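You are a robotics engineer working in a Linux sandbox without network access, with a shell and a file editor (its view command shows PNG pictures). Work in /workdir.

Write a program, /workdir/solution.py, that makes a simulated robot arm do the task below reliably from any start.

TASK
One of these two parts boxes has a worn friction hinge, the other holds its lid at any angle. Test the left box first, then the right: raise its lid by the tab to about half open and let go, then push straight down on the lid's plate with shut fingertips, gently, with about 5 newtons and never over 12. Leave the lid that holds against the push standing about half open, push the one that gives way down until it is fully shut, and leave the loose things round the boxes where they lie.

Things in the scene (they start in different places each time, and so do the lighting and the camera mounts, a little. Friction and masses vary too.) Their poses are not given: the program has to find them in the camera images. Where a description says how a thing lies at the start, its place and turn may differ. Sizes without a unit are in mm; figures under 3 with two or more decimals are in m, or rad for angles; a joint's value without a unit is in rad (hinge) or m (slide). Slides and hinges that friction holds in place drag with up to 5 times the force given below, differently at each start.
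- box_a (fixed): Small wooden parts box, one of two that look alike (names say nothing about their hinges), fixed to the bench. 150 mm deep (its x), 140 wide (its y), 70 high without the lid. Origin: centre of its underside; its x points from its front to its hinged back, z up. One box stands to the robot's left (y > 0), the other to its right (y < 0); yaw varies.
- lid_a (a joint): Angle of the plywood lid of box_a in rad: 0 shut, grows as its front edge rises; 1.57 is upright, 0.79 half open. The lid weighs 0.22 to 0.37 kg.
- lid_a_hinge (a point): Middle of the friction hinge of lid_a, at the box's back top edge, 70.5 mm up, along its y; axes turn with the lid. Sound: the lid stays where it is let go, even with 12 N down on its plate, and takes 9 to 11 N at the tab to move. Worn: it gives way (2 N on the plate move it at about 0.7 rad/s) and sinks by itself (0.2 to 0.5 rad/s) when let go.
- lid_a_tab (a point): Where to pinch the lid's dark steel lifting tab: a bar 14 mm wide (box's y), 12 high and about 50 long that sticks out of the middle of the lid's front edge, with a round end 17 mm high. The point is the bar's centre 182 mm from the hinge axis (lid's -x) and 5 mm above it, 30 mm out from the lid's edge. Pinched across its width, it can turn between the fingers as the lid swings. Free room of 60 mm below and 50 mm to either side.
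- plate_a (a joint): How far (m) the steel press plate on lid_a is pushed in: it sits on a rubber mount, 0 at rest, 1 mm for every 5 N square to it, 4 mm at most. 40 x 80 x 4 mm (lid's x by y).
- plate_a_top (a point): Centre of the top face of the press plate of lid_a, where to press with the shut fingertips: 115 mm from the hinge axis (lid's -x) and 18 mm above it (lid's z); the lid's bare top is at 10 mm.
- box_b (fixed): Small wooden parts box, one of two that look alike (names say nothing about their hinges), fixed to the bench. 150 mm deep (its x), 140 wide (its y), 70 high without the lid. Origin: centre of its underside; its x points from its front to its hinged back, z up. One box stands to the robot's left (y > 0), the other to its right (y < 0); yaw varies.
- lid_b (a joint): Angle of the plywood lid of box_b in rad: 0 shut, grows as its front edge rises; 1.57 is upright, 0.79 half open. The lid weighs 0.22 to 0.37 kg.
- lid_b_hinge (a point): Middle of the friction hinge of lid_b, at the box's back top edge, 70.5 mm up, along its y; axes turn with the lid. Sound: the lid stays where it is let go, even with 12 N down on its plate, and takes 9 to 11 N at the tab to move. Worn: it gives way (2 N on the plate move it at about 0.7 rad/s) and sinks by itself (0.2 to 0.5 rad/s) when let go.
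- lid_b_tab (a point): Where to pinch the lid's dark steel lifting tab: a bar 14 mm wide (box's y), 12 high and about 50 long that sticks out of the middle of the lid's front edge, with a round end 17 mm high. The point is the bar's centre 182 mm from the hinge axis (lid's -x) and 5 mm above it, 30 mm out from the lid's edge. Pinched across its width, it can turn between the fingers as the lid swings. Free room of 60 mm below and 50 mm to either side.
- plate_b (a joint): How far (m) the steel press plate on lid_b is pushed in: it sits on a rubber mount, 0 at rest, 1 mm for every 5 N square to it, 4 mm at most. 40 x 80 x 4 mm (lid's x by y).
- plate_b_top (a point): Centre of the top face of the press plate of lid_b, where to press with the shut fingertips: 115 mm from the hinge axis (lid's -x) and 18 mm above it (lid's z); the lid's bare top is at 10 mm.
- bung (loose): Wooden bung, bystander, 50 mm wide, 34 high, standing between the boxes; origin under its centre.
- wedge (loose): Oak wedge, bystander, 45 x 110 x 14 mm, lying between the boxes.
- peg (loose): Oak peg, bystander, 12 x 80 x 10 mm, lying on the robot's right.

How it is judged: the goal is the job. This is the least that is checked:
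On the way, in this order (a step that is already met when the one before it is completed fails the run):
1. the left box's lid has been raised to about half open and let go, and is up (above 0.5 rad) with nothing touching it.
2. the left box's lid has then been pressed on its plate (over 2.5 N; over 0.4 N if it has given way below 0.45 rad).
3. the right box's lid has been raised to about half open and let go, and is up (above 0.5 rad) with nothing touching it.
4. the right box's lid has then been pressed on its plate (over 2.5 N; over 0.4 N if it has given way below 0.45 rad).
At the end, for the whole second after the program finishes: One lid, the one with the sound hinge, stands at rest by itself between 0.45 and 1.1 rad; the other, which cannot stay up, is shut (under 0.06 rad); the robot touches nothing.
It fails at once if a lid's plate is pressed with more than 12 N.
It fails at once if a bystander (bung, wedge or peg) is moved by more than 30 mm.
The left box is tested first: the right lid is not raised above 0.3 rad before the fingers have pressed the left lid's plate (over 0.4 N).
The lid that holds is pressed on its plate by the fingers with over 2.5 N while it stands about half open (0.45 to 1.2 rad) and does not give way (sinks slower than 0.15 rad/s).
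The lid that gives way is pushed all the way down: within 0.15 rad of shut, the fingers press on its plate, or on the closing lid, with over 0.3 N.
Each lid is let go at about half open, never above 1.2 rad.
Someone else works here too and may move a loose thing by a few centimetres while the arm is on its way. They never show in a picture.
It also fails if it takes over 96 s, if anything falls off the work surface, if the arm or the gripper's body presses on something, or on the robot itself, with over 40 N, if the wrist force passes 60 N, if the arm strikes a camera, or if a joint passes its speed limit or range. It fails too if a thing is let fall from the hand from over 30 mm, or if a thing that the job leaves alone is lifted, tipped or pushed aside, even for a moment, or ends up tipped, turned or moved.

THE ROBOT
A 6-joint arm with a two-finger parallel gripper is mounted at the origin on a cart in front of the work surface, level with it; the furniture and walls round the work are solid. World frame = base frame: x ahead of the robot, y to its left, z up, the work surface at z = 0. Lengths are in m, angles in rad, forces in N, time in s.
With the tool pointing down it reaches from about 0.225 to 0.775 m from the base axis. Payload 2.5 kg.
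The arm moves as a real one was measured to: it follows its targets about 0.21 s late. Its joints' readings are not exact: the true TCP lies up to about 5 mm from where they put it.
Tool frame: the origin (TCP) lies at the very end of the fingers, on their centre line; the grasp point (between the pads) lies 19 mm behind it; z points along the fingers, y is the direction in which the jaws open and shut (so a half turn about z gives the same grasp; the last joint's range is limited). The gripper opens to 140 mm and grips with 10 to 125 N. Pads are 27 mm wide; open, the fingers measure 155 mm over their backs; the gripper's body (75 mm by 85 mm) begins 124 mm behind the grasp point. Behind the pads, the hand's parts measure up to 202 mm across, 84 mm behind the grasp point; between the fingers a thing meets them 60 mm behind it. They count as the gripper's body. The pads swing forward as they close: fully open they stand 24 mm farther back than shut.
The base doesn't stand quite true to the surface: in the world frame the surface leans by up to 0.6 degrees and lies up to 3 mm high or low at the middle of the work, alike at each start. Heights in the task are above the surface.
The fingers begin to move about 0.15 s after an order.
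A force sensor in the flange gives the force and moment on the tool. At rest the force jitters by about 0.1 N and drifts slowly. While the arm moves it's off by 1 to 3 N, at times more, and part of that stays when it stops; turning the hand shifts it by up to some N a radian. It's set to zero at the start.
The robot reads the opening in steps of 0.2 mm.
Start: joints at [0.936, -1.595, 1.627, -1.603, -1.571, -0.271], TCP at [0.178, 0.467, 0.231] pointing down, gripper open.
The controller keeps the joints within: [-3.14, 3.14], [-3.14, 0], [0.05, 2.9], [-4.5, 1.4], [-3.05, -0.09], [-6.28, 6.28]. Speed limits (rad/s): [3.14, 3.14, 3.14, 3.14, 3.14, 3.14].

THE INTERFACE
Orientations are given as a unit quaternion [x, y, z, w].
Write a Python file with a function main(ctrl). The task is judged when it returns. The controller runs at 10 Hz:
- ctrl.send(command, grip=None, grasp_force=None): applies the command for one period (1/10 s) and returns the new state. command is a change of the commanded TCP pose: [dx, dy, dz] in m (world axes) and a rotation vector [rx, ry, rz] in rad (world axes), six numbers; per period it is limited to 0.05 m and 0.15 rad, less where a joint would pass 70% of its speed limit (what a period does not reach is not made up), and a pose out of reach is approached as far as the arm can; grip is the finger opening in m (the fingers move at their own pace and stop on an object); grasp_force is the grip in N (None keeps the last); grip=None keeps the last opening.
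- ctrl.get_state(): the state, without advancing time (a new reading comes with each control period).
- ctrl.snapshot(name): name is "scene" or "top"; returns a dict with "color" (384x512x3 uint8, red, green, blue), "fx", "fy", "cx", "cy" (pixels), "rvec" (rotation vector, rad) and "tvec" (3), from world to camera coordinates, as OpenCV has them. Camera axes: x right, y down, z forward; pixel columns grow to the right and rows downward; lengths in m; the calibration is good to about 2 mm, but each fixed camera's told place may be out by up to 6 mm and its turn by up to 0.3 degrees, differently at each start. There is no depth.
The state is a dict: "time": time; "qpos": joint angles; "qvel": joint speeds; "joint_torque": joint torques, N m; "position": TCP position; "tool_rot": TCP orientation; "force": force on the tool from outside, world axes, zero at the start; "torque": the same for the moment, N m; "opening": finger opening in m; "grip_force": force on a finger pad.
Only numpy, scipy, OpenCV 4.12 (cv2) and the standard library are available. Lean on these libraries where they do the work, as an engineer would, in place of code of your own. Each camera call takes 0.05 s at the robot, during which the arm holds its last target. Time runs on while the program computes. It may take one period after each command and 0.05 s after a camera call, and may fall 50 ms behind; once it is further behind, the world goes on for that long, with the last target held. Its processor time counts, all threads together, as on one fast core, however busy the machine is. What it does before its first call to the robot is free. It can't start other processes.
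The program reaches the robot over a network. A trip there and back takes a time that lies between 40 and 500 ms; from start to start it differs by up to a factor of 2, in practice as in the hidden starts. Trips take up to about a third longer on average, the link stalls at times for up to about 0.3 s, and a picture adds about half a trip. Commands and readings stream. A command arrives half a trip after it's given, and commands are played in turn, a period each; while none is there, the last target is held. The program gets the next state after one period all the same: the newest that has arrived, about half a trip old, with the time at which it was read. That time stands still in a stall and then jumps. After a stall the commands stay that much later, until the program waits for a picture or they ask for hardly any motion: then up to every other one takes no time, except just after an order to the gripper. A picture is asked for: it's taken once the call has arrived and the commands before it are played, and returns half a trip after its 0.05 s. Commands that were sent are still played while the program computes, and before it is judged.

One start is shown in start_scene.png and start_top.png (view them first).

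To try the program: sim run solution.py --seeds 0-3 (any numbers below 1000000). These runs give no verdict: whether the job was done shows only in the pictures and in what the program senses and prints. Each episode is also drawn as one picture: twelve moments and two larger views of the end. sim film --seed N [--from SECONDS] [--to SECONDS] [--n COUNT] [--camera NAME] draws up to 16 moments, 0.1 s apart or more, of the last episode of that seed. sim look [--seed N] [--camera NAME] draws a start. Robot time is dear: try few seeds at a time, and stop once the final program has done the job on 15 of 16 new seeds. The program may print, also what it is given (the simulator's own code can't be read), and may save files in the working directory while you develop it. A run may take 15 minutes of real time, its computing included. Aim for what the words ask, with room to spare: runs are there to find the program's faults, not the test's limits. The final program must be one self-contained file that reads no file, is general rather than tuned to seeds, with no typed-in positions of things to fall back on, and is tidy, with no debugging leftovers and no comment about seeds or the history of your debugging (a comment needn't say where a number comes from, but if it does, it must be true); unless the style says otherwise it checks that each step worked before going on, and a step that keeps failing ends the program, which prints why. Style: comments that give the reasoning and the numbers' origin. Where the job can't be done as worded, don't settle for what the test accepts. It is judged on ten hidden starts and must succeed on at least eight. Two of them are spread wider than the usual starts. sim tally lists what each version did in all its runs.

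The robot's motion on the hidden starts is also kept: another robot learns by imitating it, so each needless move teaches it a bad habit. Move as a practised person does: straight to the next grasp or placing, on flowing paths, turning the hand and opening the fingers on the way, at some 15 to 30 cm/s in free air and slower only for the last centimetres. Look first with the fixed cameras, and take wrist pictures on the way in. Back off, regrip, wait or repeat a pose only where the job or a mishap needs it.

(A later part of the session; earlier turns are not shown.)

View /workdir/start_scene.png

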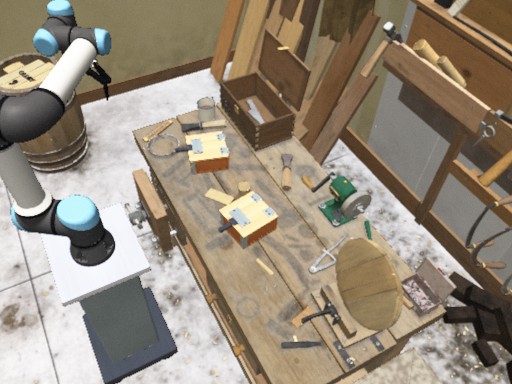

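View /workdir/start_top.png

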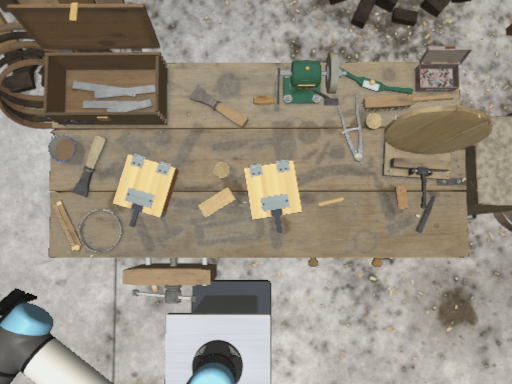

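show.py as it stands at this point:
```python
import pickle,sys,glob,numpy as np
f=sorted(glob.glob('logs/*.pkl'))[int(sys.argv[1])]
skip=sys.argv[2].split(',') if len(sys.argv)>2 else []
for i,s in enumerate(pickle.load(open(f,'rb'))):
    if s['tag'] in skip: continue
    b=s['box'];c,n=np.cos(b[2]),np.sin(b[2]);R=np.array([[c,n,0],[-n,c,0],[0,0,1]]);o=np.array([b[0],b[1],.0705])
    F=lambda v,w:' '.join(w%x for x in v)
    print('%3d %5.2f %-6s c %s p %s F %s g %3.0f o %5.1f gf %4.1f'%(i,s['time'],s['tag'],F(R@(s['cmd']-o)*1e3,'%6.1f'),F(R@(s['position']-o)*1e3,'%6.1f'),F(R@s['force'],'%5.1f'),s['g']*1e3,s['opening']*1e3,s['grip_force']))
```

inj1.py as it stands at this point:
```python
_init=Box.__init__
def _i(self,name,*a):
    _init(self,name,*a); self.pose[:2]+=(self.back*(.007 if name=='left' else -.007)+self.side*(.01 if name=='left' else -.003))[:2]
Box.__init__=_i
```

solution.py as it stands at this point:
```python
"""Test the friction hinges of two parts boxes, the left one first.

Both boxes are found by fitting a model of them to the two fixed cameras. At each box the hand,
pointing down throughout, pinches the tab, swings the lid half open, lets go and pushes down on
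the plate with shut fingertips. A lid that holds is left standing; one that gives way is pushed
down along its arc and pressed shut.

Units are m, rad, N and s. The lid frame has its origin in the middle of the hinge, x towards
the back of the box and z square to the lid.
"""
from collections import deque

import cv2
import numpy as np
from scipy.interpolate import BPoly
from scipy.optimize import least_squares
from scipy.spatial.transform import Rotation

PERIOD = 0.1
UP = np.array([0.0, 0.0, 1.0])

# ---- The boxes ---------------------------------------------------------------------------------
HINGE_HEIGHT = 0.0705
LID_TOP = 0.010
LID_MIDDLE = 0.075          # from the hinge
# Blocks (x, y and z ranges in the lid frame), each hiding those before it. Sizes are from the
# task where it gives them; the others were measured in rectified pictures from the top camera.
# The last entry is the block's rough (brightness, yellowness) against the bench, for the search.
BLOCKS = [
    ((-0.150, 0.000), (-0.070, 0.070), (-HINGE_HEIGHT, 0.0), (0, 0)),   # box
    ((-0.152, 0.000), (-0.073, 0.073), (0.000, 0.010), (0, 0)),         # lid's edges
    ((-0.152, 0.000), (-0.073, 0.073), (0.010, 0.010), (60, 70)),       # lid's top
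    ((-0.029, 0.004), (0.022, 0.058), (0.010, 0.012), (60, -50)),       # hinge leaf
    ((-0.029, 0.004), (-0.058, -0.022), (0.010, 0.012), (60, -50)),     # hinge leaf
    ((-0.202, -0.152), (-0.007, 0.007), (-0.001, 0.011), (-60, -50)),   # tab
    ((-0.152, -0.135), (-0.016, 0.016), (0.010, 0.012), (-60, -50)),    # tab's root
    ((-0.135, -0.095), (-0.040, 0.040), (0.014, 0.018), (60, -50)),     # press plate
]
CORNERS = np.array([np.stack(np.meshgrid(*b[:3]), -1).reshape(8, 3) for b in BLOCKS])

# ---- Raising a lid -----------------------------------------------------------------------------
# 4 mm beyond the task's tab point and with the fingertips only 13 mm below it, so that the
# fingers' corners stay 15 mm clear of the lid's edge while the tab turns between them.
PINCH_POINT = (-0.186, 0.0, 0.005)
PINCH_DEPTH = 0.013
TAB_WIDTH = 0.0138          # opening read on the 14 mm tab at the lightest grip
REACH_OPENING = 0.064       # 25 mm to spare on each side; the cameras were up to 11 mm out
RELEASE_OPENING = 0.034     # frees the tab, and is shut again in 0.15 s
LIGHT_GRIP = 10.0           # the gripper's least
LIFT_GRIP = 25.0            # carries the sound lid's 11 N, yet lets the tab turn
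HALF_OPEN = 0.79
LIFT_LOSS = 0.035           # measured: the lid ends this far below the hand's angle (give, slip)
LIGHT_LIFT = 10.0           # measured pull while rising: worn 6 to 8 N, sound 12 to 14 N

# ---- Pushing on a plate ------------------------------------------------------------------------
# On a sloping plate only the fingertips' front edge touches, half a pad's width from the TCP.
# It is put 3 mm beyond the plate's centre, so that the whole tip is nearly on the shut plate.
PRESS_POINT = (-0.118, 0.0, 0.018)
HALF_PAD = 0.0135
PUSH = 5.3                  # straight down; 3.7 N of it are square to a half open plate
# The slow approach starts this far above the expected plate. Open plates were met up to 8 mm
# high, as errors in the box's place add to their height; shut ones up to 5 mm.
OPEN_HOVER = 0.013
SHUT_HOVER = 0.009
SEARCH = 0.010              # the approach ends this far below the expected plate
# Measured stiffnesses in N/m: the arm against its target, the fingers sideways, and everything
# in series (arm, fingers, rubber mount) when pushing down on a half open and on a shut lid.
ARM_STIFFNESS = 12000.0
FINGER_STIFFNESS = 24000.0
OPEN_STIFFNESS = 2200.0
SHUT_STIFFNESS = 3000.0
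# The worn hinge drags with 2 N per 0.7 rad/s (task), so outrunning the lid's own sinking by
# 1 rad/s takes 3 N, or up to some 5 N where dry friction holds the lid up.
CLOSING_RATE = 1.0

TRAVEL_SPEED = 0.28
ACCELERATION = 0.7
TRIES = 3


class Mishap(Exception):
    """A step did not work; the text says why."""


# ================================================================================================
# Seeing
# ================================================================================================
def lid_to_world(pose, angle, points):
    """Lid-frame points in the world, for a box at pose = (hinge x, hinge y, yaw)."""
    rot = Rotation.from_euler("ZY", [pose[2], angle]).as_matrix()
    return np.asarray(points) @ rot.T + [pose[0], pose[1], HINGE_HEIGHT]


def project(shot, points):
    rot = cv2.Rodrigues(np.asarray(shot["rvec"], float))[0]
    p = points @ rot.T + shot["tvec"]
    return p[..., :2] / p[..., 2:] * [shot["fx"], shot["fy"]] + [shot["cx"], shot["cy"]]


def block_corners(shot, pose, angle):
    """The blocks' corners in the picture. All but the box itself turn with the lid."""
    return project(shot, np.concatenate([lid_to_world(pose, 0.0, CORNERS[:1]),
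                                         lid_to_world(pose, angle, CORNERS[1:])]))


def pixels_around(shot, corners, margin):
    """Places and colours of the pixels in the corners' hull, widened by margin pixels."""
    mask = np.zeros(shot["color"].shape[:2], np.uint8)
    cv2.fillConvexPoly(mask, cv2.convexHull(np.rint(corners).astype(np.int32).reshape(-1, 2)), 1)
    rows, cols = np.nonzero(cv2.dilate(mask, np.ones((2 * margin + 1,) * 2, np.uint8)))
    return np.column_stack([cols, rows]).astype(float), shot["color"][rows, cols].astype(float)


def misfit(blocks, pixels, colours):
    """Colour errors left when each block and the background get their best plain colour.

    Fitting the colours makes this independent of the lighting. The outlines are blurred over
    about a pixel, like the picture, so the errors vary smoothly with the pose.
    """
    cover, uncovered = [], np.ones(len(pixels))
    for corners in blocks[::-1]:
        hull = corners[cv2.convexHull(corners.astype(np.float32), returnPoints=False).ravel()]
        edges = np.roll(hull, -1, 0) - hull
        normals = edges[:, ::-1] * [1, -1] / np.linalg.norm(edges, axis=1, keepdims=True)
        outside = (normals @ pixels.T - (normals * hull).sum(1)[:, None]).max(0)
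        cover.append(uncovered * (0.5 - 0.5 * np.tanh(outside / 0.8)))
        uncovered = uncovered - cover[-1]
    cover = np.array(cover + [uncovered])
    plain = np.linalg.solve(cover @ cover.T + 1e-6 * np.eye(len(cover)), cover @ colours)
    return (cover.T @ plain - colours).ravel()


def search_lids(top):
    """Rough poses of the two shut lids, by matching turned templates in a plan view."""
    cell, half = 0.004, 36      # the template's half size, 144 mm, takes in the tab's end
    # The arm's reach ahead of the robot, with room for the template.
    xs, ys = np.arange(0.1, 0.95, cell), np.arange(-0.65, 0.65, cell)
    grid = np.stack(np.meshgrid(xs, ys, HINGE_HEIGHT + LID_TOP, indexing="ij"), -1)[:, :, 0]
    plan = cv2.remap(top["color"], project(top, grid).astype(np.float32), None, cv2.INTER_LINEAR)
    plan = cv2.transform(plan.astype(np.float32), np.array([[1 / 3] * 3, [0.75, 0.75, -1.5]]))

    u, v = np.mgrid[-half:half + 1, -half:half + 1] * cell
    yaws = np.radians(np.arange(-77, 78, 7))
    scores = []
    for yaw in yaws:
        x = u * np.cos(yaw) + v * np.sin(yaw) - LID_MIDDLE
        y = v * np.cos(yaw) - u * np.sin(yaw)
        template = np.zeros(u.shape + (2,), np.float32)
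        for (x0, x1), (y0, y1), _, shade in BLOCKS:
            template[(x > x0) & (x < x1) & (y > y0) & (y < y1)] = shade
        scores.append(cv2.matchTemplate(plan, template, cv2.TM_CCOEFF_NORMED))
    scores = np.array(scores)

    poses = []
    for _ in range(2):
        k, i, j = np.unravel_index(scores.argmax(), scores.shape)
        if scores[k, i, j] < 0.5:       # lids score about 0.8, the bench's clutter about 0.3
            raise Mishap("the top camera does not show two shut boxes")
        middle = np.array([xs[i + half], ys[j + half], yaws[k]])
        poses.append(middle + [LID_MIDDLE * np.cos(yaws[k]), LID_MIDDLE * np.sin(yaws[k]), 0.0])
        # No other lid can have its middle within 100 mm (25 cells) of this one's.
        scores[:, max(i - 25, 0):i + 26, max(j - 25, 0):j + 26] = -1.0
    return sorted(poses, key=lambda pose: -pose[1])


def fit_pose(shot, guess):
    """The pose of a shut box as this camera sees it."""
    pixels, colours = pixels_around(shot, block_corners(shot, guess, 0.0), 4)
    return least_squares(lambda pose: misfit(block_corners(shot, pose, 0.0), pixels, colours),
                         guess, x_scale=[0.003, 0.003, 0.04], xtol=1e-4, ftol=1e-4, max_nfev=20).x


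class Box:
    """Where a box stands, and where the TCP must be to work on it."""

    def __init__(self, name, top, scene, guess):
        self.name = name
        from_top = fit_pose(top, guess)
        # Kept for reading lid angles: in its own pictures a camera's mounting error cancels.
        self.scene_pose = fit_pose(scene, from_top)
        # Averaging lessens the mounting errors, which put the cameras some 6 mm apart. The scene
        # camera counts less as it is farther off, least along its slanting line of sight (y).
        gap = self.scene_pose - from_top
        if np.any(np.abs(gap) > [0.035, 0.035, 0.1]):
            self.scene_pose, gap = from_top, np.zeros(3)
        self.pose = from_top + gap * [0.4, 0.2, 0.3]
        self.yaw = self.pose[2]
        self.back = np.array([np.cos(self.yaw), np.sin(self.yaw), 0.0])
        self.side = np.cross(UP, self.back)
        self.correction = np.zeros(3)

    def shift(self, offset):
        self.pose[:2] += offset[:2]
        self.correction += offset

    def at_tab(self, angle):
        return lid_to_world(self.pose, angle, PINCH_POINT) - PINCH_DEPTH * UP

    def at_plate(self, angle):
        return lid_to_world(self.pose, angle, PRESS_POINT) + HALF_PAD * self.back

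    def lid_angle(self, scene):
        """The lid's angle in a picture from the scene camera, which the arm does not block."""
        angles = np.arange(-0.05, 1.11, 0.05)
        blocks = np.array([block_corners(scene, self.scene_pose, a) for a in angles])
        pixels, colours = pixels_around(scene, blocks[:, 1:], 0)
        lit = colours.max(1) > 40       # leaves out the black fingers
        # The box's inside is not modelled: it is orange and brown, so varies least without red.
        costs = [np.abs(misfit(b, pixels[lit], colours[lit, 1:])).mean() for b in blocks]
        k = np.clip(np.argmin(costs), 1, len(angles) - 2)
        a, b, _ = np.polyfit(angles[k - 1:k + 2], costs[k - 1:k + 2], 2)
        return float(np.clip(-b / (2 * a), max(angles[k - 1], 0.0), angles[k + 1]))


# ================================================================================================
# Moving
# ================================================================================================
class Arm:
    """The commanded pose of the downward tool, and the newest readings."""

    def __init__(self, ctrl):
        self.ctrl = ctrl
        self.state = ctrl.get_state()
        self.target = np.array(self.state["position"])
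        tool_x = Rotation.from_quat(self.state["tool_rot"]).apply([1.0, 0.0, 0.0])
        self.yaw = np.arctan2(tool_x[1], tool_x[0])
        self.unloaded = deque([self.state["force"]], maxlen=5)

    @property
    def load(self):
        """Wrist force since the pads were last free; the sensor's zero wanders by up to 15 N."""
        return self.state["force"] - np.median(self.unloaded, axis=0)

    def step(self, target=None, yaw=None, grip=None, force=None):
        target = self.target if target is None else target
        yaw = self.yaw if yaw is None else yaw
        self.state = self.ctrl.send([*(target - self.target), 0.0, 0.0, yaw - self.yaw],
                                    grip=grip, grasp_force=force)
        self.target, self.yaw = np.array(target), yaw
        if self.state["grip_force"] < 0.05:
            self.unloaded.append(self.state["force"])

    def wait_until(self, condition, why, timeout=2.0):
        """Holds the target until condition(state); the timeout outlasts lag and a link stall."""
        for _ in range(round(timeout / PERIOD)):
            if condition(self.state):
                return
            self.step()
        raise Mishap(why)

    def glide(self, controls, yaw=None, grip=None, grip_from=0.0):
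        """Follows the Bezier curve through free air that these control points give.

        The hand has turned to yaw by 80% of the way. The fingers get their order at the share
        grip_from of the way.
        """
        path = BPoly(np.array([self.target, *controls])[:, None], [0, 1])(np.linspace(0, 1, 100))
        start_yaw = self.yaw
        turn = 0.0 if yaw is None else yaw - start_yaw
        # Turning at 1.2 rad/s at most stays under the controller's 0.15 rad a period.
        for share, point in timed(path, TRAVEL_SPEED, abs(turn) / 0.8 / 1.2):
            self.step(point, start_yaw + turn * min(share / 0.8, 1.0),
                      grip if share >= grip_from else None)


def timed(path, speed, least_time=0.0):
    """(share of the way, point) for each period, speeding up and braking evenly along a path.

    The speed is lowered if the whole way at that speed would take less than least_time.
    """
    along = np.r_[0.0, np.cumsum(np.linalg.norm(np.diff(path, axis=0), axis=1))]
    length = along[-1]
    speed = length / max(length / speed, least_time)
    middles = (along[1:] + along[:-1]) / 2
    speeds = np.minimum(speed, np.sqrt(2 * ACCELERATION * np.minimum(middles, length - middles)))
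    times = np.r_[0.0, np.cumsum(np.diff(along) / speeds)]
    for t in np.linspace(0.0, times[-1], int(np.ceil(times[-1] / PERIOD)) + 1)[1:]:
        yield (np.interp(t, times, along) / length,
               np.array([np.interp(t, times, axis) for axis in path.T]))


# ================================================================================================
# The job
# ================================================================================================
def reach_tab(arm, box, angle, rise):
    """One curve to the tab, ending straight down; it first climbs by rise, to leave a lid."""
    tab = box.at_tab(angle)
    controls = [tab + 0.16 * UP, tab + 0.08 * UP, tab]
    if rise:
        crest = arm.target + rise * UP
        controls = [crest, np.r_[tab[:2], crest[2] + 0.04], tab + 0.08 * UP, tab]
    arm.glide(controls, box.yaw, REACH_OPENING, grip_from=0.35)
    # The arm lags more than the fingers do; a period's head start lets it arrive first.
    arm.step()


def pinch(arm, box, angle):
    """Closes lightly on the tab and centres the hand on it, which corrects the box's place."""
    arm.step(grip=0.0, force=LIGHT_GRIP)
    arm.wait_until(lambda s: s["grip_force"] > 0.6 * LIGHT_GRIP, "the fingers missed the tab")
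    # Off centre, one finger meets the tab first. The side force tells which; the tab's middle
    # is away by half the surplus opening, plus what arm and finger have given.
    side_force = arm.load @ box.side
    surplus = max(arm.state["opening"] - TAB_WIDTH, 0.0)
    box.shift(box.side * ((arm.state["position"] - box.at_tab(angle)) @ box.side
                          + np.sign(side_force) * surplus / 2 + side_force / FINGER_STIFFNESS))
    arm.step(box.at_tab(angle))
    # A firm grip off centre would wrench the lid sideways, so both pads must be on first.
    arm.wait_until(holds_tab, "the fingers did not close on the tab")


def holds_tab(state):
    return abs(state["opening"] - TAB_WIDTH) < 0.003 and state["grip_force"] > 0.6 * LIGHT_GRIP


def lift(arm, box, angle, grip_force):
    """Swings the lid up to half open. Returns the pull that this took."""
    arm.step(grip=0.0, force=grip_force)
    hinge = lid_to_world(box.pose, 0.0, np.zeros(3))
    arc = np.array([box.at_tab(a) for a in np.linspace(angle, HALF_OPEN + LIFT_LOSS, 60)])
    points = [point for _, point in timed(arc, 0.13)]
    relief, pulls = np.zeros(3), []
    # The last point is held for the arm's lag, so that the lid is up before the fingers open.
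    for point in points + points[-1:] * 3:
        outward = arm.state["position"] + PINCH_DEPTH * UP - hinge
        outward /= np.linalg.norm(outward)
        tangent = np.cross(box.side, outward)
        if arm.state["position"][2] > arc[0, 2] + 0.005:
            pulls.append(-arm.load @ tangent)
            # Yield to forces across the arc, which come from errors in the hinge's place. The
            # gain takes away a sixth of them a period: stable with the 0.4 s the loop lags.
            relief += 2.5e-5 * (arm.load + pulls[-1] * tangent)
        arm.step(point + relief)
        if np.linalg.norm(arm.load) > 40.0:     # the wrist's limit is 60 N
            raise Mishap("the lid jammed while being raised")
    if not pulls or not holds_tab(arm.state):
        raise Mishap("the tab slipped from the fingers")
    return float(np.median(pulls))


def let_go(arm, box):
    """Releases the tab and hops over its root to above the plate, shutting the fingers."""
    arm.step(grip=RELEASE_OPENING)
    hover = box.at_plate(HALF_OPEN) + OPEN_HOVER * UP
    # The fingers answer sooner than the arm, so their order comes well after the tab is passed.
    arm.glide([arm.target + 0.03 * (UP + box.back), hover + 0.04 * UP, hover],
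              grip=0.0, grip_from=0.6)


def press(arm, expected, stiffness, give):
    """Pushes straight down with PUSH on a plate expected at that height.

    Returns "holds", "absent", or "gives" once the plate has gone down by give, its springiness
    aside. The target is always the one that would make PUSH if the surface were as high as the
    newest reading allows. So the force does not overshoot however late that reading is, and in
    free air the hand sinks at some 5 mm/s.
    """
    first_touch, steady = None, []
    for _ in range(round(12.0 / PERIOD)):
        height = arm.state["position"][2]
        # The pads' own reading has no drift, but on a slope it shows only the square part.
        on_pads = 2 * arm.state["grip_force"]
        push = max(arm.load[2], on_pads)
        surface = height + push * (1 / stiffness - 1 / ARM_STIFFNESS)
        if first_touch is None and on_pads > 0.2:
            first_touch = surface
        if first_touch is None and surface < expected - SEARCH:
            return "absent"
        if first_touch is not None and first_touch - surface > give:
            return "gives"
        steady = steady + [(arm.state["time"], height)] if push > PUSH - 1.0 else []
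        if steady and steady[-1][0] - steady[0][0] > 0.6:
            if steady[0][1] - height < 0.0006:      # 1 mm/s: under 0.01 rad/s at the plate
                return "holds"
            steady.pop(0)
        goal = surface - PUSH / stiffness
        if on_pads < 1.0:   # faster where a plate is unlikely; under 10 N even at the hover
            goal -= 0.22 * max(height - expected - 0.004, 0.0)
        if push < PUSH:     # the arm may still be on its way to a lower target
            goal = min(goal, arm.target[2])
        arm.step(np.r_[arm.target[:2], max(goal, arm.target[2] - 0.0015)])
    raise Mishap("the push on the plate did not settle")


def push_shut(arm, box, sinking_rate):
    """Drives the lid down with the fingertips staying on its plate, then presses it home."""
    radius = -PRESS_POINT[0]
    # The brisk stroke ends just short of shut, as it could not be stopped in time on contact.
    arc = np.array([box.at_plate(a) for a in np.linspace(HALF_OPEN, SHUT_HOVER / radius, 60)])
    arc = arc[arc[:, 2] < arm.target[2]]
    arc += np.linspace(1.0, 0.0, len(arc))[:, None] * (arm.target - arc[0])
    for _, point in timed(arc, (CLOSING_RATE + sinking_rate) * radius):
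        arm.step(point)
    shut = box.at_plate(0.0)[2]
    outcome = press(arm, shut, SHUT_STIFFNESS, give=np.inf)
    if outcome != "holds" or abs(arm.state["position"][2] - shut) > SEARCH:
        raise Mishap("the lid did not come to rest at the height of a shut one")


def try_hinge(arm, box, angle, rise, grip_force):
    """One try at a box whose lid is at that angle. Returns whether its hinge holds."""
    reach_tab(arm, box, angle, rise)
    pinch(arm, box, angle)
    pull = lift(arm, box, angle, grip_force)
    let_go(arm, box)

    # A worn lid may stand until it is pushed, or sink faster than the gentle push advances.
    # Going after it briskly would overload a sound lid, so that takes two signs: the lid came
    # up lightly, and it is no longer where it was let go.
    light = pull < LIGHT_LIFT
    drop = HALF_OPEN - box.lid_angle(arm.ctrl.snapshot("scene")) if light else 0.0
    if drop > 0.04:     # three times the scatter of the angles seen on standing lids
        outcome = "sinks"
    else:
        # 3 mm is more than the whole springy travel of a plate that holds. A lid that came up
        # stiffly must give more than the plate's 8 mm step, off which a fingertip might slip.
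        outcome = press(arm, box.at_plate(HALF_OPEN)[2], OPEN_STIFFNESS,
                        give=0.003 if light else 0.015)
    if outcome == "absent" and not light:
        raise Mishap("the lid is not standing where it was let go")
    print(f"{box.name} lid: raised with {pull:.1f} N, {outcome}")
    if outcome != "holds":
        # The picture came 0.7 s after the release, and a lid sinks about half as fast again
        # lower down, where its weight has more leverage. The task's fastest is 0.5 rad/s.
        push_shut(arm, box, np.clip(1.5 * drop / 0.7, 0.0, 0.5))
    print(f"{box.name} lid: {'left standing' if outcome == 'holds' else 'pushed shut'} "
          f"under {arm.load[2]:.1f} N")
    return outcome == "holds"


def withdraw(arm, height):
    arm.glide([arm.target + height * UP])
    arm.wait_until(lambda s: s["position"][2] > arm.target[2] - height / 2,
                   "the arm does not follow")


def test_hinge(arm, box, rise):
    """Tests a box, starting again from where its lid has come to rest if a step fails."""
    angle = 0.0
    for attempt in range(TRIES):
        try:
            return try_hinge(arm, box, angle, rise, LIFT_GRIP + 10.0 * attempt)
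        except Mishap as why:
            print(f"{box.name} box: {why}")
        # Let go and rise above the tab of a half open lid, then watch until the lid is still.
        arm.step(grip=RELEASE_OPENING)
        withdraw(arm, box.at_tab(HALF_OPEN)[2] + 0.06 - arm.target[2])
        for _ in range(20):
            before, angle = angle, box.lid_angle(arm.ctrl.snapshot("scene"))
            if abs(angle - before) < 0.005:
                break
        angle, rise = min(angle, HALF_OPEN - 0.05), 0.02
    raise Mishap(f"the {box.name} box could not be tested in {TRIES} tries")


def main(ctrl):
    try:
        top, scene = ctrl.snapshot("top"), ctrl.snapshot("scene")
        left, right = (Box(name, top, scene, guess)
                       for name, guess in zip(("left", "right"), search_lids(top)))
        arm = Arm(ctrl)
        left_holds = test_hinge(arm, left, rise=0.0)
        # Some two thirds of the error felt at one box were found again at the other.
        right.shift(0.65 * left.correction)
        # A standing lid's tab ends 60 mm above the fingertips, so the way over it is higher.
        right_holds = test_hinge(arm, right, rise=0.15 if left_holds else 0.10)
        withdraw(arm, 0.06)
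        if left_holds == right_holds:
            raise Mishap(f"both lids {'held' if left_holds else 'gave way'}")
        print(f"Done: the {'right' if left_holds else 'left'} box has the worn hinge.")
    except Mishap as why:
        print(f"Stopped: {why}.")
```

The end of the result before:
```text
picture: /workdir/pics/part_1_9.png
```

```bash
cd /workdir; cat > ex.py <<'E'
import solution as S,numpy as np,pickle,glob,cv2
logs=[pickle.load(open(f,'rb')) for f in sorted(glob.glob('logs/e*.pkl'))[1:]]
for f,L in zip(sorted(glob.glob('data/p*.pkl')),logs):
    P=pickle.load(open(f,'rb'))
    ends=[i for i in range(len(L)-1) if L[i]['tag']=='hop' and L[i+1]['tag']=='up']
    for p,i in zip((P[2],P[5]),ends):
        sh=p['shot'];tcp=L[i]['position'];b=L[i]['box']
        v=sh['color'].max(2).astype(np.float32)
        offs=[]
        for h in np.arange(.015,.045,.003):
            c=S.project(sh,tcp+h*S.UP); xs=c[0]+np.arange(-9,9.01,.1)
            r=cv2.remap(v,xs[None].astype(np.float32),np.full((1,len(xs)),c[1],np.float32),1)[0]
            d=np.nonzero(r<55)[0]; 
            if len(d):offs.append((xs[d[0]]+xs[d[-1]])/2-c[0])
        du=np.median(offs)
        J=np.array([(S.project(sh,tcp+e*1e-3)-S.project(sh,tcp)) for e in np.eye(3)]).T
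        vert=J[:,2]; g=J[0]-J[1]*vert[0]/vert[1]   # px per mm, across the finger
        ex=np.array([np.cos(b[2]),np.sin(b[2]),0])
        # used hinge (laterally corrected) minus true hinge in robot frame, along g
        e=(g[:2]@(b[:2]-p['pose'][:2])*1e3+du)/(g@ex)
        print(b.round(3),'du %.2f'%du,'g.ex %.2f'%(g@ex),'e_toward_lid %.1f'%e)
E
python3 ex.py
```

```text
[ 0.593  0.098 -0.446] du -0.20 g.ex 0.27 e_toward_lid 0.1
[ 0.685 -0.122 -0.068] du 0.07 g.ex 0.26 e_toward_lid 1.8
[ 0.655  0.136 -0.413] du 0.10 g.ex 0.27 e_toward_lid -3.8
[ 0.699 -0.154  0.083] du 0.57 g.ex 0.23 e_toward_lid 2.8
[ 0.674  0.103 -0.239] du -1.65 g.ex 0.26 e_toward_lid 3.2
[ 0.553 -0.299 -0.677] du -1.35 g.ex 0.31 e_toward_lid 0.7
[ 0.668  0.083 -0.525] du -1.73 g.ex 0.27 e_toward_lid -5.5
[ 0.66  -0.148  0.201] du -1.43 g.ex 0.21 e_toward_lid -1.7
[ 0.619  0.057 -0.059] du -1.18 g.ex 0.26 e_toward_lid -0.2
[ 0.694 -0.173 -0.07 ] du -0.95 g.ex 0.26 e_toward_lid 0.3
[0.608 0.227 0.159] du -0.28 g.ex 0.23 e_toward_lid 0.6
[ 0.629 -0.258 -0.167] du 0.02 g.ex 0.28 e_toward_lid 2.2
[0.643 0.186 0.264] du -1.05 g.ex 0.21 e_toward_lid 1.8
[ 0.628 -0.138  0.257] du -0.38 g.ex 0.21 e_toward_lid 3.6
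[0.622 0.178 0.209] du 2.05 g.ex 0.22 e_toward_lid 4.1
[ 0.678 -0.168 -0.249] du 2.42 g.ex 0.28 e_toward_lid 5.1
```

```bash
cd /workdir; python3 - <<'E'
s=open('solution.py').read()
def rep(a,b):
    global s
    assert s.count(a)==1,a
    s=s.replace(a,b)
rep('''# 4 mm beyond the task's tab point and with the fingertips only 13 mm below it, so that the
# fingers' corners stay 15 mm clear of the lid's edge while the tab turns between them.
PINCH_POINT = (-0.186, 0.0, 0.005)''','''# 8 mm beyond the task's tab point, with the fingertips only 13 mm below it: the pads are still
# nearly all on the tab, and their corners stay 19 mm clear of the lid's edge as it swings.
PINCH_POINT = (-0.190, 0.0, 0.005)''')
rep("LIGHT_LIFT = 10.0           # measured pull while rising: worn 6 to 8 N, sound 12 to 14 N","LIGHT_LIFT = 10.3           # measured pull while rising: worn 6 to 8 N, sound 12 to 15 N")
rep('''    return float(np.median(pulls))
''','''    # Only the first half counts: later, a finger rubbing on the lid's edge could add to it.
    return float(np.median(pulls[:(len(pulls) + 1) // 2]))
''')
rep('''    if outcome == "absent" and not light:
        raise Mishap("the lid is not standing where it was let go")
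''','''    if outcome == "absent":
        # The lid has sunk away below the fingertips, if its feel or a picture says so too.
        if not light and box.lid_angle(arm.ctrl.snapshot("scene")) > HALF_OPEN - 0.2:
            raise Mishap("the fingertips did not find the plate")
        outcome = "sinks"
''')
open('solution.py','w').write(s)
E
cat solution.py tail.py inj1.py > dev.py; sim run dev.py --seeds 9;  sed -i "s/(.007 if name=='left' else -.007)/-.007/;s/(.01 if name=='left' else -.003)/0/" inj1.py; cat solution.py tail.py inj1.py > dev.py; sim run dev.py --seeds 4; cat solution.py tail.py > dev.py; sim run dev.py --seeds 14,15,22
```

```text
seed 9: ran (25.84 s, 0.13 s of it while the program computed)
  peaks (forces smoothed over 0.04 s; joint_speed as a share of its limit): {'wrist_N': 25.99, 'joint_speed': 0.2}
  printed:
       corr [  6.7 -13.6   0. ] t 3.8
       press absent touch nan end -10.2 pad max 0.0 wrist max 0.7 dur 3.9
    left lid: raised with 7.1 N, sinks
       press holds touch 3.3 end 2.7 pad max 5.8 wrist max 6.5 dur 2.6
       sweep rate 0.01 [0.0, 0.0, 0.0, 0.0, 0.0, 0.0, 0.0, 0.0, 0.0, 0.0, 0.0, 0.0, 0.0]
    left lid: pushed shut under 5.3 N
       corr [ 3.3 -1.2  0. ] t 17.1
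       press holds touch -0.4 end -1.6 pad max 3.8 wrist max 5.6 dur 3.9
    right lid: raised with 13.2 N, holds
    right lid: left standing under 4.6 N
    Done: the left box has the worn hinge.
seed 9 drawn, picture: /workdir/pics/film_42_9.png
1 run
seed 4: ran (29.82 s, 0.14 s of it while the program computed)
  peaks (forces smoothed over 0.04 s; joint_speed as a share of its limit): {'wrist_N': 29.42, 'joint_speed': 0.23}
  printed:
       corr [-2.5 -4.3  0. ] t 3.9
    left box: the push on the plate did not settle
       corr [-2.9 -5.   0. ] t 21.8
    left box: the tab slipped from the fingers
    left box: the fingers missed the tab
    Stopped: the left box could not be tested in 3 tries.
seed 4 drawn, picture: /workdir/pics/film_43_4.png
1 run
seed 14: ran (25.78 s, 0.13 s of it while the program computed)
  peaks (forces smoothed over 0.04 s; joint_speed as a share of its limit): {'wrist_N': 26.1, 'joint_speed': 0.2}
  printed:
       corr [ 5.5 -8.4  0. ] t 3.6
       press absent touch nan end -10.5 pad max 0.0 wrist max 0.6 dur 4.2
    left lid: raised with 7.5 N, sinks
       press holds touch 3.8 end 3.1 pad max 6.3 wrist max 7.0 dur 2.6
       sweep rate 0.00 [0.0, 0.0, 0.0, 0.0, 0.0, 0.0, 0.0, 0.0, 0.0, 0.0, 0.0, 0.0, 0.0]
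    left lid: pushed shut under 5.5 N
       corr [ 3.8 -5.7  0. ] t 16.8
       press holds touch -2.4 end -4.0 pad max 3.9 wrist max 5.7 dur 4.1
    right lid: raised with 13.4 N, holds
    right lid: left standing under 4.9 N
    Done: the left box has the worn hinge.
seed 15: stopped at 27.29 s: the force at the wrist passed 60 N (27.29 s, 0.12 s of it while the program computed)
  peaks (forces smoothed over 0.04 s; joint_speed as a share of its limit): {'wrist_N': 63.59, 'joint_speed': 0.24}
  printed:
       corr [-3.9 -5.7  0. ] t 4.1
    left box: the push on the plate did not settle
       corr [-4.5 -6.6  0. ] t 22.0
    left box: the tab slipped from the fingers
       corr [-4.6 -6.6  0. ] t 25.6
seed 22: ran (21.42 s, 0.12 s of it while the program computed)
  peaks (forces smoothed over 0.04 s; joint_speed as a share of its limit): {'wrist_N': 22.58, 'joint_speed': 0.21}
  printed:
       corr [0.1 0.2 0. ] t 3.9
    left lid: raised with 5.9 N, sinks
       press holds touch 2.4 end 1.7 pad max 6.0 wrist max 6.4 dur 3.0
       sweep rate 0.38 [0.0, 0.0, 0.0, 0.0, 0.0, 0.0, 0.0, 0.0, 0.0, 3.4, 2.0, 0.0, 0.0]
    left lid: pushed shut under 5.5 N
       corr [0.7 1.8 0. ] t 13.3
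       press holds touch 2.9 end 1.5 pad max 4.0 wrist max 5.8 dur 3.2
    right lid: raised with 12.9 N, holds
    right lid: left standing under 4.7 N
    Done: the left box has the worn hinge.
seed 14 drawn, picture: /workdir/pics/film_46_14.png
seed 15 drawn, picture: /workdir/pics/film_46_15.png
seed 22 drawn, picture: /workdir/pics/film_46_22.png
3 run
```

```bash
cd /workdir; for i in -1 -2 -3 -4; do echo $i $(python3 show.py $i | wc -l); done; python3 show.py -4 | sed -n '44,100p;172,300p'
```

```bash
cd /workdir; sim film --seed 15 --from 5 --to 27 --n 16 --camera scene; ls logs | tail -5
```

```text
-1 257
-2 236
-3 190
-4 262
 43  4.99 lift   c -152.7    0.2   99.7 p -183.3   -0.2   37.3 F  -5.4   7.3 -11.3 g   0 o  12.5 gf 29.7
 44  5.08 lift   c -145.0    0.2  109.5 p -180.1   -0.2   47.9 F  -8.1   7.3 -10.4 g   0 o  12.5 gf 29.7
 45  5.21 lift   c -136.8    0.2  118.7 p -174.7   -0.3   62.1 F -11.2   4.5  -8.7 g   0 o  12.5 gf 29.7
 46  5.32 lift   c -129.0    0.1  126.5 p -169.1   -0.3   74.2 F -15.0   2.5  -5.9 g   0 o  12.5 gf 29.9
 47  5.41 lift   c -125.3   -0.0  130.1 p -163.7   -0.3   84.0 F -18.1   1.0  -4.2 g   0 o  12.5 gf 30.0
 48  5.52 lift   c -125.6   -0.2  130.3 p -156.6   -0.4   95.3 F -20.9  -0.6  -1.5 g   0 o  12.5 gf 30.3
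 49  5.62 lift   c -125.9   -0.4  130.5 p -149.2   -0.4  105.3 F -23.2  -2.1   2.1 g   0 o  12.5 gf 30.6
 50  5.71 lift   c -126.3   -0.6  130.7 p -142.1   -0.4  113.9 F -23.0  -2.8   4.6 g   0 o  12.5 gf 30.7
 51  5.80 let_go c -126.3   -0.6  130.7 p -135.7   -0.5  121.0 F -21.7  -2.6   4.6 g  34 o  12.5 gf 30.8
 52  5.88 let_go c -123.3   -0.6  133.5 p -132.0   -0.6  124.8 F -19.4  -1.7   2.7 g  34 o  12.5 gf 30.7
 53  6.02 let_go c -115.9   -0.6  139.3 p -128.7   -0.7  128.1 F -14.3   2.0  -2.3 g  34 o  12.5 gf 30.2
 54  6.12 let_go c -102.4   -0.5  145.8 p -128.0   -0.8  128.9 F -10.7   4.4  -6.8 g  34 o  12.5 gf 29.8
 55  6.21 let_go c  -82.1   -0.3  146.9 p -127.6   -0.8  129.3 F  -3.0   7.1  -3.9 g  34 o  14.8 gf  0.0
 56  6.32 let_go c  -65.0   -0.1  136.1 p -125.4   -0.5  131.4 F  -2.4   6.8  -0.3 g   0 o  33.9 gf  0.0
 57  6.41 let_go c  -58.4   -0.0  122.8 p -122.4   -0.6  134.0 F  -2.1   7.4  -0.7 g   0 o  34.1 gf  0.0
 58  6.51 let_go c  -56.9   -0.0  113.5 p -115.4   -0.4  138.6 F  -2.8   7.4  -0.6 g   0 o  34.1 gf  0.0
 59  6.60 let_go c  -56.8    0.0  109.5 p -104.4   -0.2  142.7 F  -2.8   7.5   0.5 g   0 o  34.1 gf  0.0
 60  6.72 press  c  -56.8    0.0  109.5 p  -85.9    0.1  142.5 F  -2.0   7.3   0.7 g   0 o  29.9 gf  0.0
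 61  6.82 press  c  -56.8    0.0  109.5 p  -72.4    0.1  135.3 F  -1.5   7.7  -0.1 g   0 o   5.4 gf  0.0
 62  6.92 press  c  -56.8    0.0  109.5 p  -64.0    0.0  125.7 F  -1.4   7.5   0.4 g   0 o   0.0 gf  0.0
 63  6.99 press  c  -56.8    0.0  109.5 p  -60.6   -0.0  119.4 F  -0.9   7.6   0.1 g   0 o   0.0 gf  0.0
 64  7.08 press  c  -56.8    0.0  109.5 p  -58.6   -0.0  114.5 F  -1.7   7.0   0.3 g   0 o   0.0 gf  0.0
 65  7.21 press  c  -56.8    0.0  109.0 p  -57.4   -0.0  111.0 F  -5.8   6.4   6.1 g   0 o   0.0 gf  3.0
 66  7.31 press  c  -56.8    0.0  110.8 p  -57.5    0.1  110.6 F  -9.2   4.9  11.8 g   0 o   0.0 gf  5.6
 67  7.42 press  c  -56.8    0.0  112.5 p  -57.5    0.1  110.5 F -10.8   4.3  13.5 g   0 o   0.0 gf  6.6
 68  7.51 press  c  -56.8    0.0  113.0 p  -57.5    0.1  110.4 F -11.8   4.2  14.8 g   0 o   0.0 gf  7.4
 69  7.62 press  c  -56.8    0.0  113.4 p  -57.5    0.1  110.6 F -10.0   4.2  11.8 g   0 o   0.0 gf  5.8
 70  7.71 press  c  -56.8    0.0  112.5 p  -57.3    0.0  111.2 F  -6.3   5.7   5.2 g   0 o   0.0 gf  2.4
 71  7.82 press  c  -56.8    0.0  111.0 p  -56.8    0.0  111.9 F  -1.3   7.6   0.1 g   0 o   0.0 gf  0.0
 72  7.90 press  c  -56.8    0.0  109.5 p  -56.8    0.0  112.5 F  -1.6   7.9  -0.3 g   0 o   0.0 gf  0.0
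 73  8.01 press  c  -56.8    0.0  108.0 p  -56.7    0.0  112.8 F  -1.8   7.5  -0.0 g   0 o   0.0 gf  0.0
 74  8.07 press  c  -56.8    0.0  107.7 p  -56.7    0.0  112.5 F  -1.8   7.4  -0.2 g   0 o   0.0 gf  0.0
 75  8.21 press  c  -56.8    0.0  107.5 p  -56.8    0.0  111.2 F  -2.7   7.5   2.0 g   0 o   0.0 gf  1.1
 76  8.32 press  c  -56.8    0.0  107.5 p  -57.0    0.1  110.3 F  -8.4   5.8  12.0 g   0 o   0.0 gf  6.1
 77  8.41 press  c  -56.8    0.0  112.5 p  -57.2    0.2  109.8 F -11.5   4.0  18.3 g   0 o   0.0 gf  9.1
 78  8.51 press  c  -56.8    0.0  114.2 p  -57.3    0.2  109.5 F -13.1   3.5  21.6 g   0 o   0.0 gf 10.9
 79  8.62 press  c  -56.8    0.0  115.2 p  -57.1    0.1  110.4 F  -6.4   4.9  10.3 g   0 o   0.0 gf  5.1
 80  8.70 press  c  -56.8    0.0  113.7 p  -56.8    0.0  111.6 F  -1.5   7.5  -0.4 g   0 o   0.0 gf  0.0
 81  8.80 press  c  -56.8    0.0  112.2 p  -56.8    0.0  113.1 F  -1.5   7.5  -0.1 g   0 o   0.0 gf  0.0
 82  8.91 press  c  -56.8    0.0  110.7 p  -56.7    0.0  114.0 F  -1.7   7.3   0.2 g   0 o   0.0 gf  0.0
 83  9.02 press  c  -56.8    0.0  109.2 p  -56.7    0.0  113.5 F  -1.6   7.1  -0.1 g   0 o   0.0 gf  0.0
 84  9.11 press  c  -56.8    0.0  108.3 p  -56.8    0.0  112.5 F  -1.5   7.2   0.3 g   0 o   0.0 gf  0.0
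 85  9.22 press  c  -56.8    0.0  107.6 p  -56.8    0.0  111.1 F  -3.4   7.2   3.8 g   0 o   0.0 gf  1.7
 86  9.32 press  c  -56.8    0.0  107.6 p  -57.0    0.1  110.3 F  -8.0   5.2  12.0 g   0 o   0.0 gf  5.9
 87  9.41 press  c  -56.8    0.0  112.4 p  -57.2    0.2  109.9 F -10.8   4.0  17.5 g   0 o   0.0 gf  8.5
 88  9.50 press  c  -56.8    0.0  114.0 p  -57.3    0.2  109.6 F -12.5   2.9  21.1 g   0 o   0.0 gf 10.3
 89  9.60 press  c  -56.8    0.0  115.1 p  -57.3    0.2  109.8 F -10.6   3.4  17.6 g   0 o   0.0 gf  8.7
 90  9.72 press  c  -56.8    0.0  114.0 p  -56.8    0.0  111.3 F  -2.1   6.6   1.3 g   0 o   0.0 gf  0.6
 91  9.82 press  c  -56.8    0.0  112.5 p  -56.8    0.0  112.7 F  -1.3   7.1   0.1 g   0 o   0.0 gf  0.0
 92  9.91 press  c  -56.8    0.0  111.0 p  -56.7    0.0  113.8 F  -1.7   7.0  -0.1 g   0 o   0.0 gf  0.0
 93 10.01 press  c  -56.8    0.0  109.5 p  -56.7    0.0  113.8 F  -1.6   7.2   0.1 g   0 o   0.0 gf  0.0
 94 10.11 press  c  -56.8    0.0  108.5 p  -56.7    0.0  113.0 F  -1.6   7.3  -0.2 g   0 o   0.0 gf  0.0
 95 10.22 press  c  -56.8    0.0  107.9 p  -56.8    0.0  111.7 F  -1.8   7.5   0.4 g   0 o   0.0 gf  0.0
 96 10.31 press  c  -56.8    0.0  106.9 p  -56.9    0.1  110.7 F  -5.7   5.9   8.0 g   0 o   0.0 gf  3.9
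 97 10.40 press  c  -56.8    0.0  111.2 p  -57.1    0.1  110.2 F  -9.4   4.9  14.4 g   0 o   0.0 gf  7.0
 98 10.52 press  c  -56.8    0.0  113.1 p  -57.2    0.2  109.6 F -13.0   3.0  20.9 g   0 o   0.0 gf 10.3
 99 10.61 press  c  -56.8    0.0  115.0 p  -57.3    0.2  109.7 F -11.7   3.3  19.5 g   0 o   0.0 gf  9.6
171 17.81 press  c  -56.8    0.0  113.6 p  -57.2    0.2  109.7 F -12.0   3.6  20.6 g   0 o   0.0 gf 10.0
172 17.92 press  c  -56.8    0.0  114.9 p  -57.3    0.2  109.9 F  -9.9   3.9  16.5 g   0 o   0.0 gf  8.1
173 18.01 press  c  -56.8    0.0  113.6 p  -56.9    0.1  111.0 F  -3.6   6.1   4.7 g   0 o   0.0 gf  2.3
174 18.12 press  c  -56.8    0.0  112.1 p  -56.8    0.0  112.3 F  -1.2   7.5  -0.1 g   0 o   0.0 gf  0.0
175 18.21 press  c  -56.8    0.0  110.6 p  -56.7    0.0  113.5 F  -1.6   7.0   0.1 g   0 o   0.0 gf  0.0
176 18.32 press  c  -56.8    0.0  109.1 p  -56.7    0.0  113.5 F  -1.6   7.1  -0.1 g   0 o   0.0 gf  0.0
177 18.42 press  c  -56.8    0.0  108.2 p  -56.7    0.0  112.6 F  -1.5   6.9   0.2 g   0 o   0.0 gf  0.0
178 18.49 press  c  -56.8    0.0  107.6 p  -56.8    0.0  111.7 F  -1.6   7.0   0.0 g   0 o   0.0 gf  0.0
179 18.57 press  c  -56.8    0.0  106.8 p  -56.9    0.1  110.8 F  -5.6   5.7   7.1 g   0 o   0.0 gf  3.6
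180 18.69 press  c  -56.8    0.0  106.8 p  -57.1    0.2  110.0 F  -9.9   4.0  15.8 g  34 o   0.0 gf  7.7
181 18.82 withdr c  -56.8    0.0  110.8 p  -57.3    0.2  109.5 F -13.9   2.7  22.8 g  34 o   0.0 gf 11.2
182 18.91 withdr c  -56.8    0.0  120.5 p  -57.4    0.3  109.2 F -15.5   1.6  26.6 g  34 o   0.0 gf 13.1
183 19.00 withdr c  -56.8    0.0  136.1 p  -56.2    0.2  109.2 F   3.5   5.8   6.6 g  34 o  15.9 gf  4.0
184 19.12 withdr c  -56.8    0.0  156.2 p  -56.3   -0.2  111.0 F  -1.3   6.7  -0.8 g  34 o  33.9 gf  0.0
185 19.22 withdr c  -56.8    0.0  171.8 p  -56.8   -0.1  117.8 F  -1.8   6.9  -1.0 g  34 o  34.1 gf  0.0
186 19.32 withdr c  -56.8    0.0  181.6 p  -56.7    0.1  130.1 F  -1.0   7.2  -0.8 g  34 o  34.1 gf  0.0
187 19.42 withdr c  -56.8    0.0  185.5 p  -56.4    0.2  146.0 F  -2.2   6.7  -0.9 g  34 o  34.1 gf  0.0
188 19.52 withdr c  -56.8    0.0  185.5 p  -56.3    0.2  161.2 F  -1.6   7.4  -0.0 g  34 o  34.1 gf  0.0
189 20.12 reach_ c  -57.8   -0.0  189.6 p  -56.7    0.0  185.4 F  -2.1   7.5  -0.3 g  34 o  34.1 gf  0.0
190 20.20 reach_ c  -64.4    0.0  197.9 p  -56.8    0.0  185.4 F  -1.8   7.4  -0.2 g  34 o  34.1 gf  0.0
191 20.32 reach_ c  -78.6   -0.0  207.4 p  -57.2   -0.0  186.7 F  -1.2   7.2  -0.9 g  34 o  34.1 gf  0.0
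192 20.43 reach_ c -101.0    0.0  213.6 p  -59.5   -0.0  190.5 F  -0.5   7.3  -0.6 g  34 o  34.1 gf  0.0
193 20.51 reach_ c -124.5   -0.0  203.0 p  -63.9   -0.0  195.3 F  -0.8   7.2  -0.3 g  64 o  34.1 gf  0.0
194 20.62 reach_ c -134.0   -0.0  178.1 p  -77.1    0.1  203.6 F  -0.7   7.1   0.3 g  64 o  34.1 gf  0.0
195 20.70 reach_ c -136.4   -0.0  153.9 p  -89.2    0.4  207.3 F  -0.7   6.9   1.0 g  64 o  34.1 gf  0.0
196 20.81 reach_ c -136.9   -0.0  135.9 p -108.8    0.7  203.3 F  -2.1   6.4   2.3 g  64 o  52.3 gf  0.0
197 20.92 reach_ c -136.9   -0.0  124.3 p -123.1    0.7  187.1 F  -2.6   6.4   0.6 g  64 o  64.0 gf  0.0
198 21.02 reach_ c -136.9   -0.0  118.8 p -130.8    0.6  165.6 F  -3.0   6.7   0.5 g  64 o  64.0 gf  0.0
199 21.12 reach_ c -136.9   -0.0  118.8 p -134.2    0.4  147.3 F  -2.5   7.3   0.1 g  64 o  64.0 gf  0.0
200 21.19 pinch  c -136.9   -0.0  118.8 p -135.4    0.3  137.6 F  -2.1   7.5  -0.4 g   0 o  64.0 gf  0.0
201 21.32 pinch  c -136.9   -0.0  118.8 p -136.5    0.1  125.7 F  -1.7   7.4   0.2 g   0 o  64.0 gf  0.0
202 21.43 pinch  c -136.9   -0.0  118.8 p -136.8    0.0  121.4 F  -1.8   7.5   0.1 g   0 o  64.0 gf  0.0
203 21.52 pinch  c -136.9   -0.0  118.8 p -136.9    0.0  119.9 F  -1.9   7.3   0.4 g   0 o  43.7 gf  0.0
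204 21.62 pinch  c -136.9   -0.0  118.8 p -136.9   -0.0  119.2 F  -1.9   7.5   0.6 g   0 o  16.7 gf  0.0
205 21.70 pinch  c -136.9   -0.0  118.8 p -136.9   -0.5  119.2 F  -4.2   1.3   5.6 g   0 o  13.2 gf 15.0
206 21.81 pinch  c -136.9    0.0  118.8 p -136.9    0.3  119.1 F  -4.3   1.4   6.5 g   0 o  13.2 gf 15.0
207 21.93 lift   c -136.9    0.0  118.8 p -136.9    0.3  119.1 F  -4.5   1.4   6.7 g   0 o  13.2 gf 15.0
208 22.02 lift   c -134.3   -0.0  121.5 p -136.8    0.2  119.2 F  -4.6   2.3   7.5 g   0 o  11.9 gf 42.5
209 22.12 lift   c -128.1   -0.0  127.4 p -136.8    0.1  119.2 F  -3.5   4.4   6.1 g   0 o  11.9 gf 42.4
210 22.23 lift   c -125.3   -0.0  130.0 p -136.7   -0.0  119.4 F  -5.6   6.3   0.2 g   0 o  11.9 gf 41.8
211 22.32 lift   c -125.3   -0.0  130.0 p -135.7   -0.1  120.5 F  -9.9   7.2  -5.7 g   0 o  11.9 gf 41.3
212 22.39 lift   c -125.3   -0.0  130.0 p -133.4   -0.1  122.7 F  -9.6   6.8  -5.0 g   0 o  11.9 gf 41.2
213 22.52 lift   c -125.3   -0.0  130.0 p -129.2   -0.1  126.6 F  -9.8   6.5  -5.8 g   0 o  11.9 gf 41.1
214 22.62 lift   c -125.3   -0.0  130.0 p -127.7   -0.1  128.0 F  -9.6   6.6  -6.0 g  34 o  11.9 gf 41.0
215 22.72 withdr c -125.3   -0.0  133.6 p -127.1   -0.1  128.5 F  -9.4   6.4  -6.3 g  34 o  11.9 gf 41.0
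216 22.82 withdr c -125.3   -0.0  142.8 p -126.7   -0.1  128.8 F  -9.4   6.6  -7.0 g  34 o  11.9 gf 40.9
217 22.93 withdr c -125.3   -0.0  157.7 p -125.5    0.0  130.3 F  -1.6   6.9  -0.4 g  34 o  31.8 gf  0.0
218 23.01 withdr c -125.3   -0.0  172.6 p -125.4   -0.0  132.6 F  -2.0   7.4  -0.9 g  34 o  34.1 gf  0.0
219 23.11 withdr c -125.3   -0.0  181.8 p -125.3   -0.0  138.8 F  -2.0   7.2  -1.1 g  34 o  34.1 gf  0.0
220 23.18 withdr c -125.3   -0.0  185.5 p -125.2    0.0  146.4 F  -2.1   7.6  -1.2 g  34 o  34.1 gf  0.0
221 23.30 withdr c -125.3   -0.0  185.5 p -125.0    0.1  160.9 F  -2.1   7.5  -0.2 g  34 o  34.1 gf  0.0
222 23.94 reach_ c -125.4   -0.0  189.3 p -125.2    0.0  185.4 F  -2.0   7.1  -0.2 g  34 o  34.1 gf  0.0
223 24.04 reach_ c -126.5    0.0  198.5 p -125.3    0.0  185.5 F  -1.7   7.4  -0.4 g  34 o  34.1 gf  0.0
224 24.13 reach_ c -130.6   -0.0  212.7 p -125.3   -0.0  186.3 F  -1.7   7.1  -0.8 g  34 o  34.1 gf  0.0
225 24.23 reach_ c -135.8    0.0  195.7 p -125.6   -0.0  189.5 F  -1.5   7.0  -0.9 g  64 o  34.1 gf  0.0
226 24.32 reach_ c -136.7    0.0  171.0 p -126.6   -0.0  195.9 F  -1.3   7.5  -1.2 g  64 o  34.1 gf  0.0
227 24.44 reach_ c -136.9    0.0  149.7 p -129.6    0.2  201.9 F  -1.5   7.1   1.3 g  64 o  34.9 gf  0.0
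228 24.53 reach_ c -136.9    0.0  133.9 p -132.5    0.3  195.1 F  -2.2   7.1   1.6 g  64 o  56.4 gf  0.0
229 24.62 reach_ c -136.9    0.0  123.8 p -134.3    0.4  182.5 F  -2.2   7.3   0.6 g  64 o  64.0 gf  0.0
230 24.73 reach_ c -136.9    0.0  118.8 p -135.6    0.3  163.1 F  -2.0   7.9   0.1 g  64 o  64.0 gf  0.0
231 24.83 reach_ c -136.9    0.0  118.8 p -136.2    0.2  145.2 F  -1.5   6.9  -0.0 g  64 o  64.0 gf  0.0
232 24.93 pinch  c -136.9    0.0  118.8 p -136.6    0.1  132.7 F  -1.6   6.6  -0.1 g   0 o  64.0 gf  0.0
233 25.03 pinch  c -136.9    0.0  118.8 p -136.9    0.0  124.9 F  -1.5   6.9  -0.5 g   0 o  64.0 gf  0.0
234 25.13 pinch  c -136.9    0.0  118.8 p -136.9    0.0  121.3 F  -1.4   7.7   0.3 g   0 o  64.0 gf  0.0
235 25.23 pinch  c -136.9    0.0  118.8 p -136.9   -0.0  119.9 F  -1.6   7.4  -0.0 g   0 o  45.8 gf  0.0
236 25.34 pinch  c -136.9    0.0  118.8 p -136.9   -0.0  119.2 F  -1.9   7.1   0.2 g   0 o  16.7 gf  0.0
237 25.43 pinch  c -136.9    0.0  118.8 p -136.9   -0.0  119.0 F  -2.1   7.1   0.3 g   0 o   0.4 gf  0.0
238 25.54 pinch  c -136.9    0.0  118.8 p -136.9   -0.0  118.9 F  -1.7   7.1   0.5 g   0 o   0.0 gf  0.0
239 25.64 pinch  c -136.9    0.0  118.8 p -136.9   -0.0  118.8 F  -1.7   7.3   0.4 g   0 o   0.0 gf  0.0
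240 25.73 pinch  c -136.9    0.0  118.8 p -136.9   -0.0  118.8 F  -1.8   7.0   0.5 g   0 o   0.0 gf  0.0
241 25.84 pinch  c -136.9    0.0  118.8 p -136.9    0.0  118.8 F  -1.8   7.0   0.2 g   0 o   0.0 gf  0.0
242 25.94 pinch  c -136.9    0.0  118.8 p -136.9   -0.0  118.8 F  -1.5   7.4   0.7 g   0 o   0.0 gf  0.0
243 25.98 pinch  c -136.9    0.0  118.8 p -136.9   -0.0  118.8 F  -1.8   7.1   0.6 g   0 o   0.0 gf  0.0
244 26.13 pinch  c -136.9    0.0  118.8 p -136.9   -0.0  118.8 F  -2.0   7.2   0.4 g   0 o   0.0 gf  0.0
245 26.20 pinch  c -136.9    0.0  118.8 p -136.9    0.0  118.8 F  -1.8   7.1   0.5 g   0 o   0.0 gf  0.0
246 26.34 pinch  c -136.9    0.0  118.8 p -136.9   -0.0  118.8 F  -1.7   7.4   0.6 g   0 o   0.0 gf  0.0
247 26.43 pinch  c -136.9    0.0  118.8 p -136.9   -0.0  118.8 F  -1.9   7.1   0.4 g   0 o   0.0 gf  0.0
248 26.53 pinch  c -136.9    0.0  118.8 p -136.9   -0.0  118.8 F  -1.8   7.1   0.4 g   0 o   0.0 gf  0.0
249 26.63 pinch  c -136.9    0.0  118.8 p -136.9   -0.0  118.8 F  -1.8   7.1   0.4 g   0 o   0.0 gf  0.0
250 26.74 pinch  c -136.9    0.0  118.8 p -136.9   -0.0  118.8 F  -1.6   7.2   0.3 g   0 o   0.0 gf  0.0
251 26.82 pinch  c -136.9    0.0  118.8 p -136.9   -0.0  118.8 F  -1.8   7.3   0.5 g   0 o   0.0 gf  0.0
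252 26.93 pinch  c -136.9    0.0  118.8 p -136.9   -0.0  118.8 F  -1.8   7.2   0.6 g   0 o   0.0 gf  0.0
253 27.03 pinch  c -136.9    0.0  118.8 p -136.9    0.0  118.8 F  -1.9   7.2   0.5 g  34 o   0.0 gf  0.0
254 27.14 withdr c -136.9    0.0  123.2 p -136.9   -0.0  118.8 F  -2.0   7.3   0.7 g  34 o   0.0 gf  0.0
255 27.23 withdr c -136.9    0.0  134.3 p -136.9   -0.0  118.8 F  -1.8   7.1   0.3 g  34 o   0.0 gf  0.0
256 27.34 withdr c -136.9    0.0  152.1 p -137.0   -0.0  118.9 F  -1.5   7.1  -0.0 g  34 o   9.8 gf  0.0
257 27.43 withdr c -136.9    0.0  170.0 p -137.0   -0.1  120.6 F  -1.5   7.6  -0.9 g  34 o  32.2 gf  0.0
258 27.53 withdr c -136.9    0.0  181.1 p -137.0   -0.1  126.3 F  -2.0   7.3  -1.0 g  34 o  34.1 gf  0.0
259 27.64 withdr c -136.9    0.0  185.5 p -136.9    0.0  138.5 F  -2.1   6.3  -1.1 g  34 o  34.1 gf  0.0
260 27.70 withdr c -136.9    0.0  185.5 p -136.7    0.1  147.1 F  -2.1   7.4  -0.5 g  34 o  34.1 gf  0.0
261 27.84 withdr c -136.9    0.0  185.5 p -136.5    0.3  167.3 F  -1.6   6.7   0.8 g  34 o  34.1 gf  0.0
```

```text
picture: /workdir/pics/part_2_15.png
f1799224389327.pkl
f1799224423121.pkl
f1799224443283.pkl
f1799224446708.pkl
f1799224449190.pkl
```

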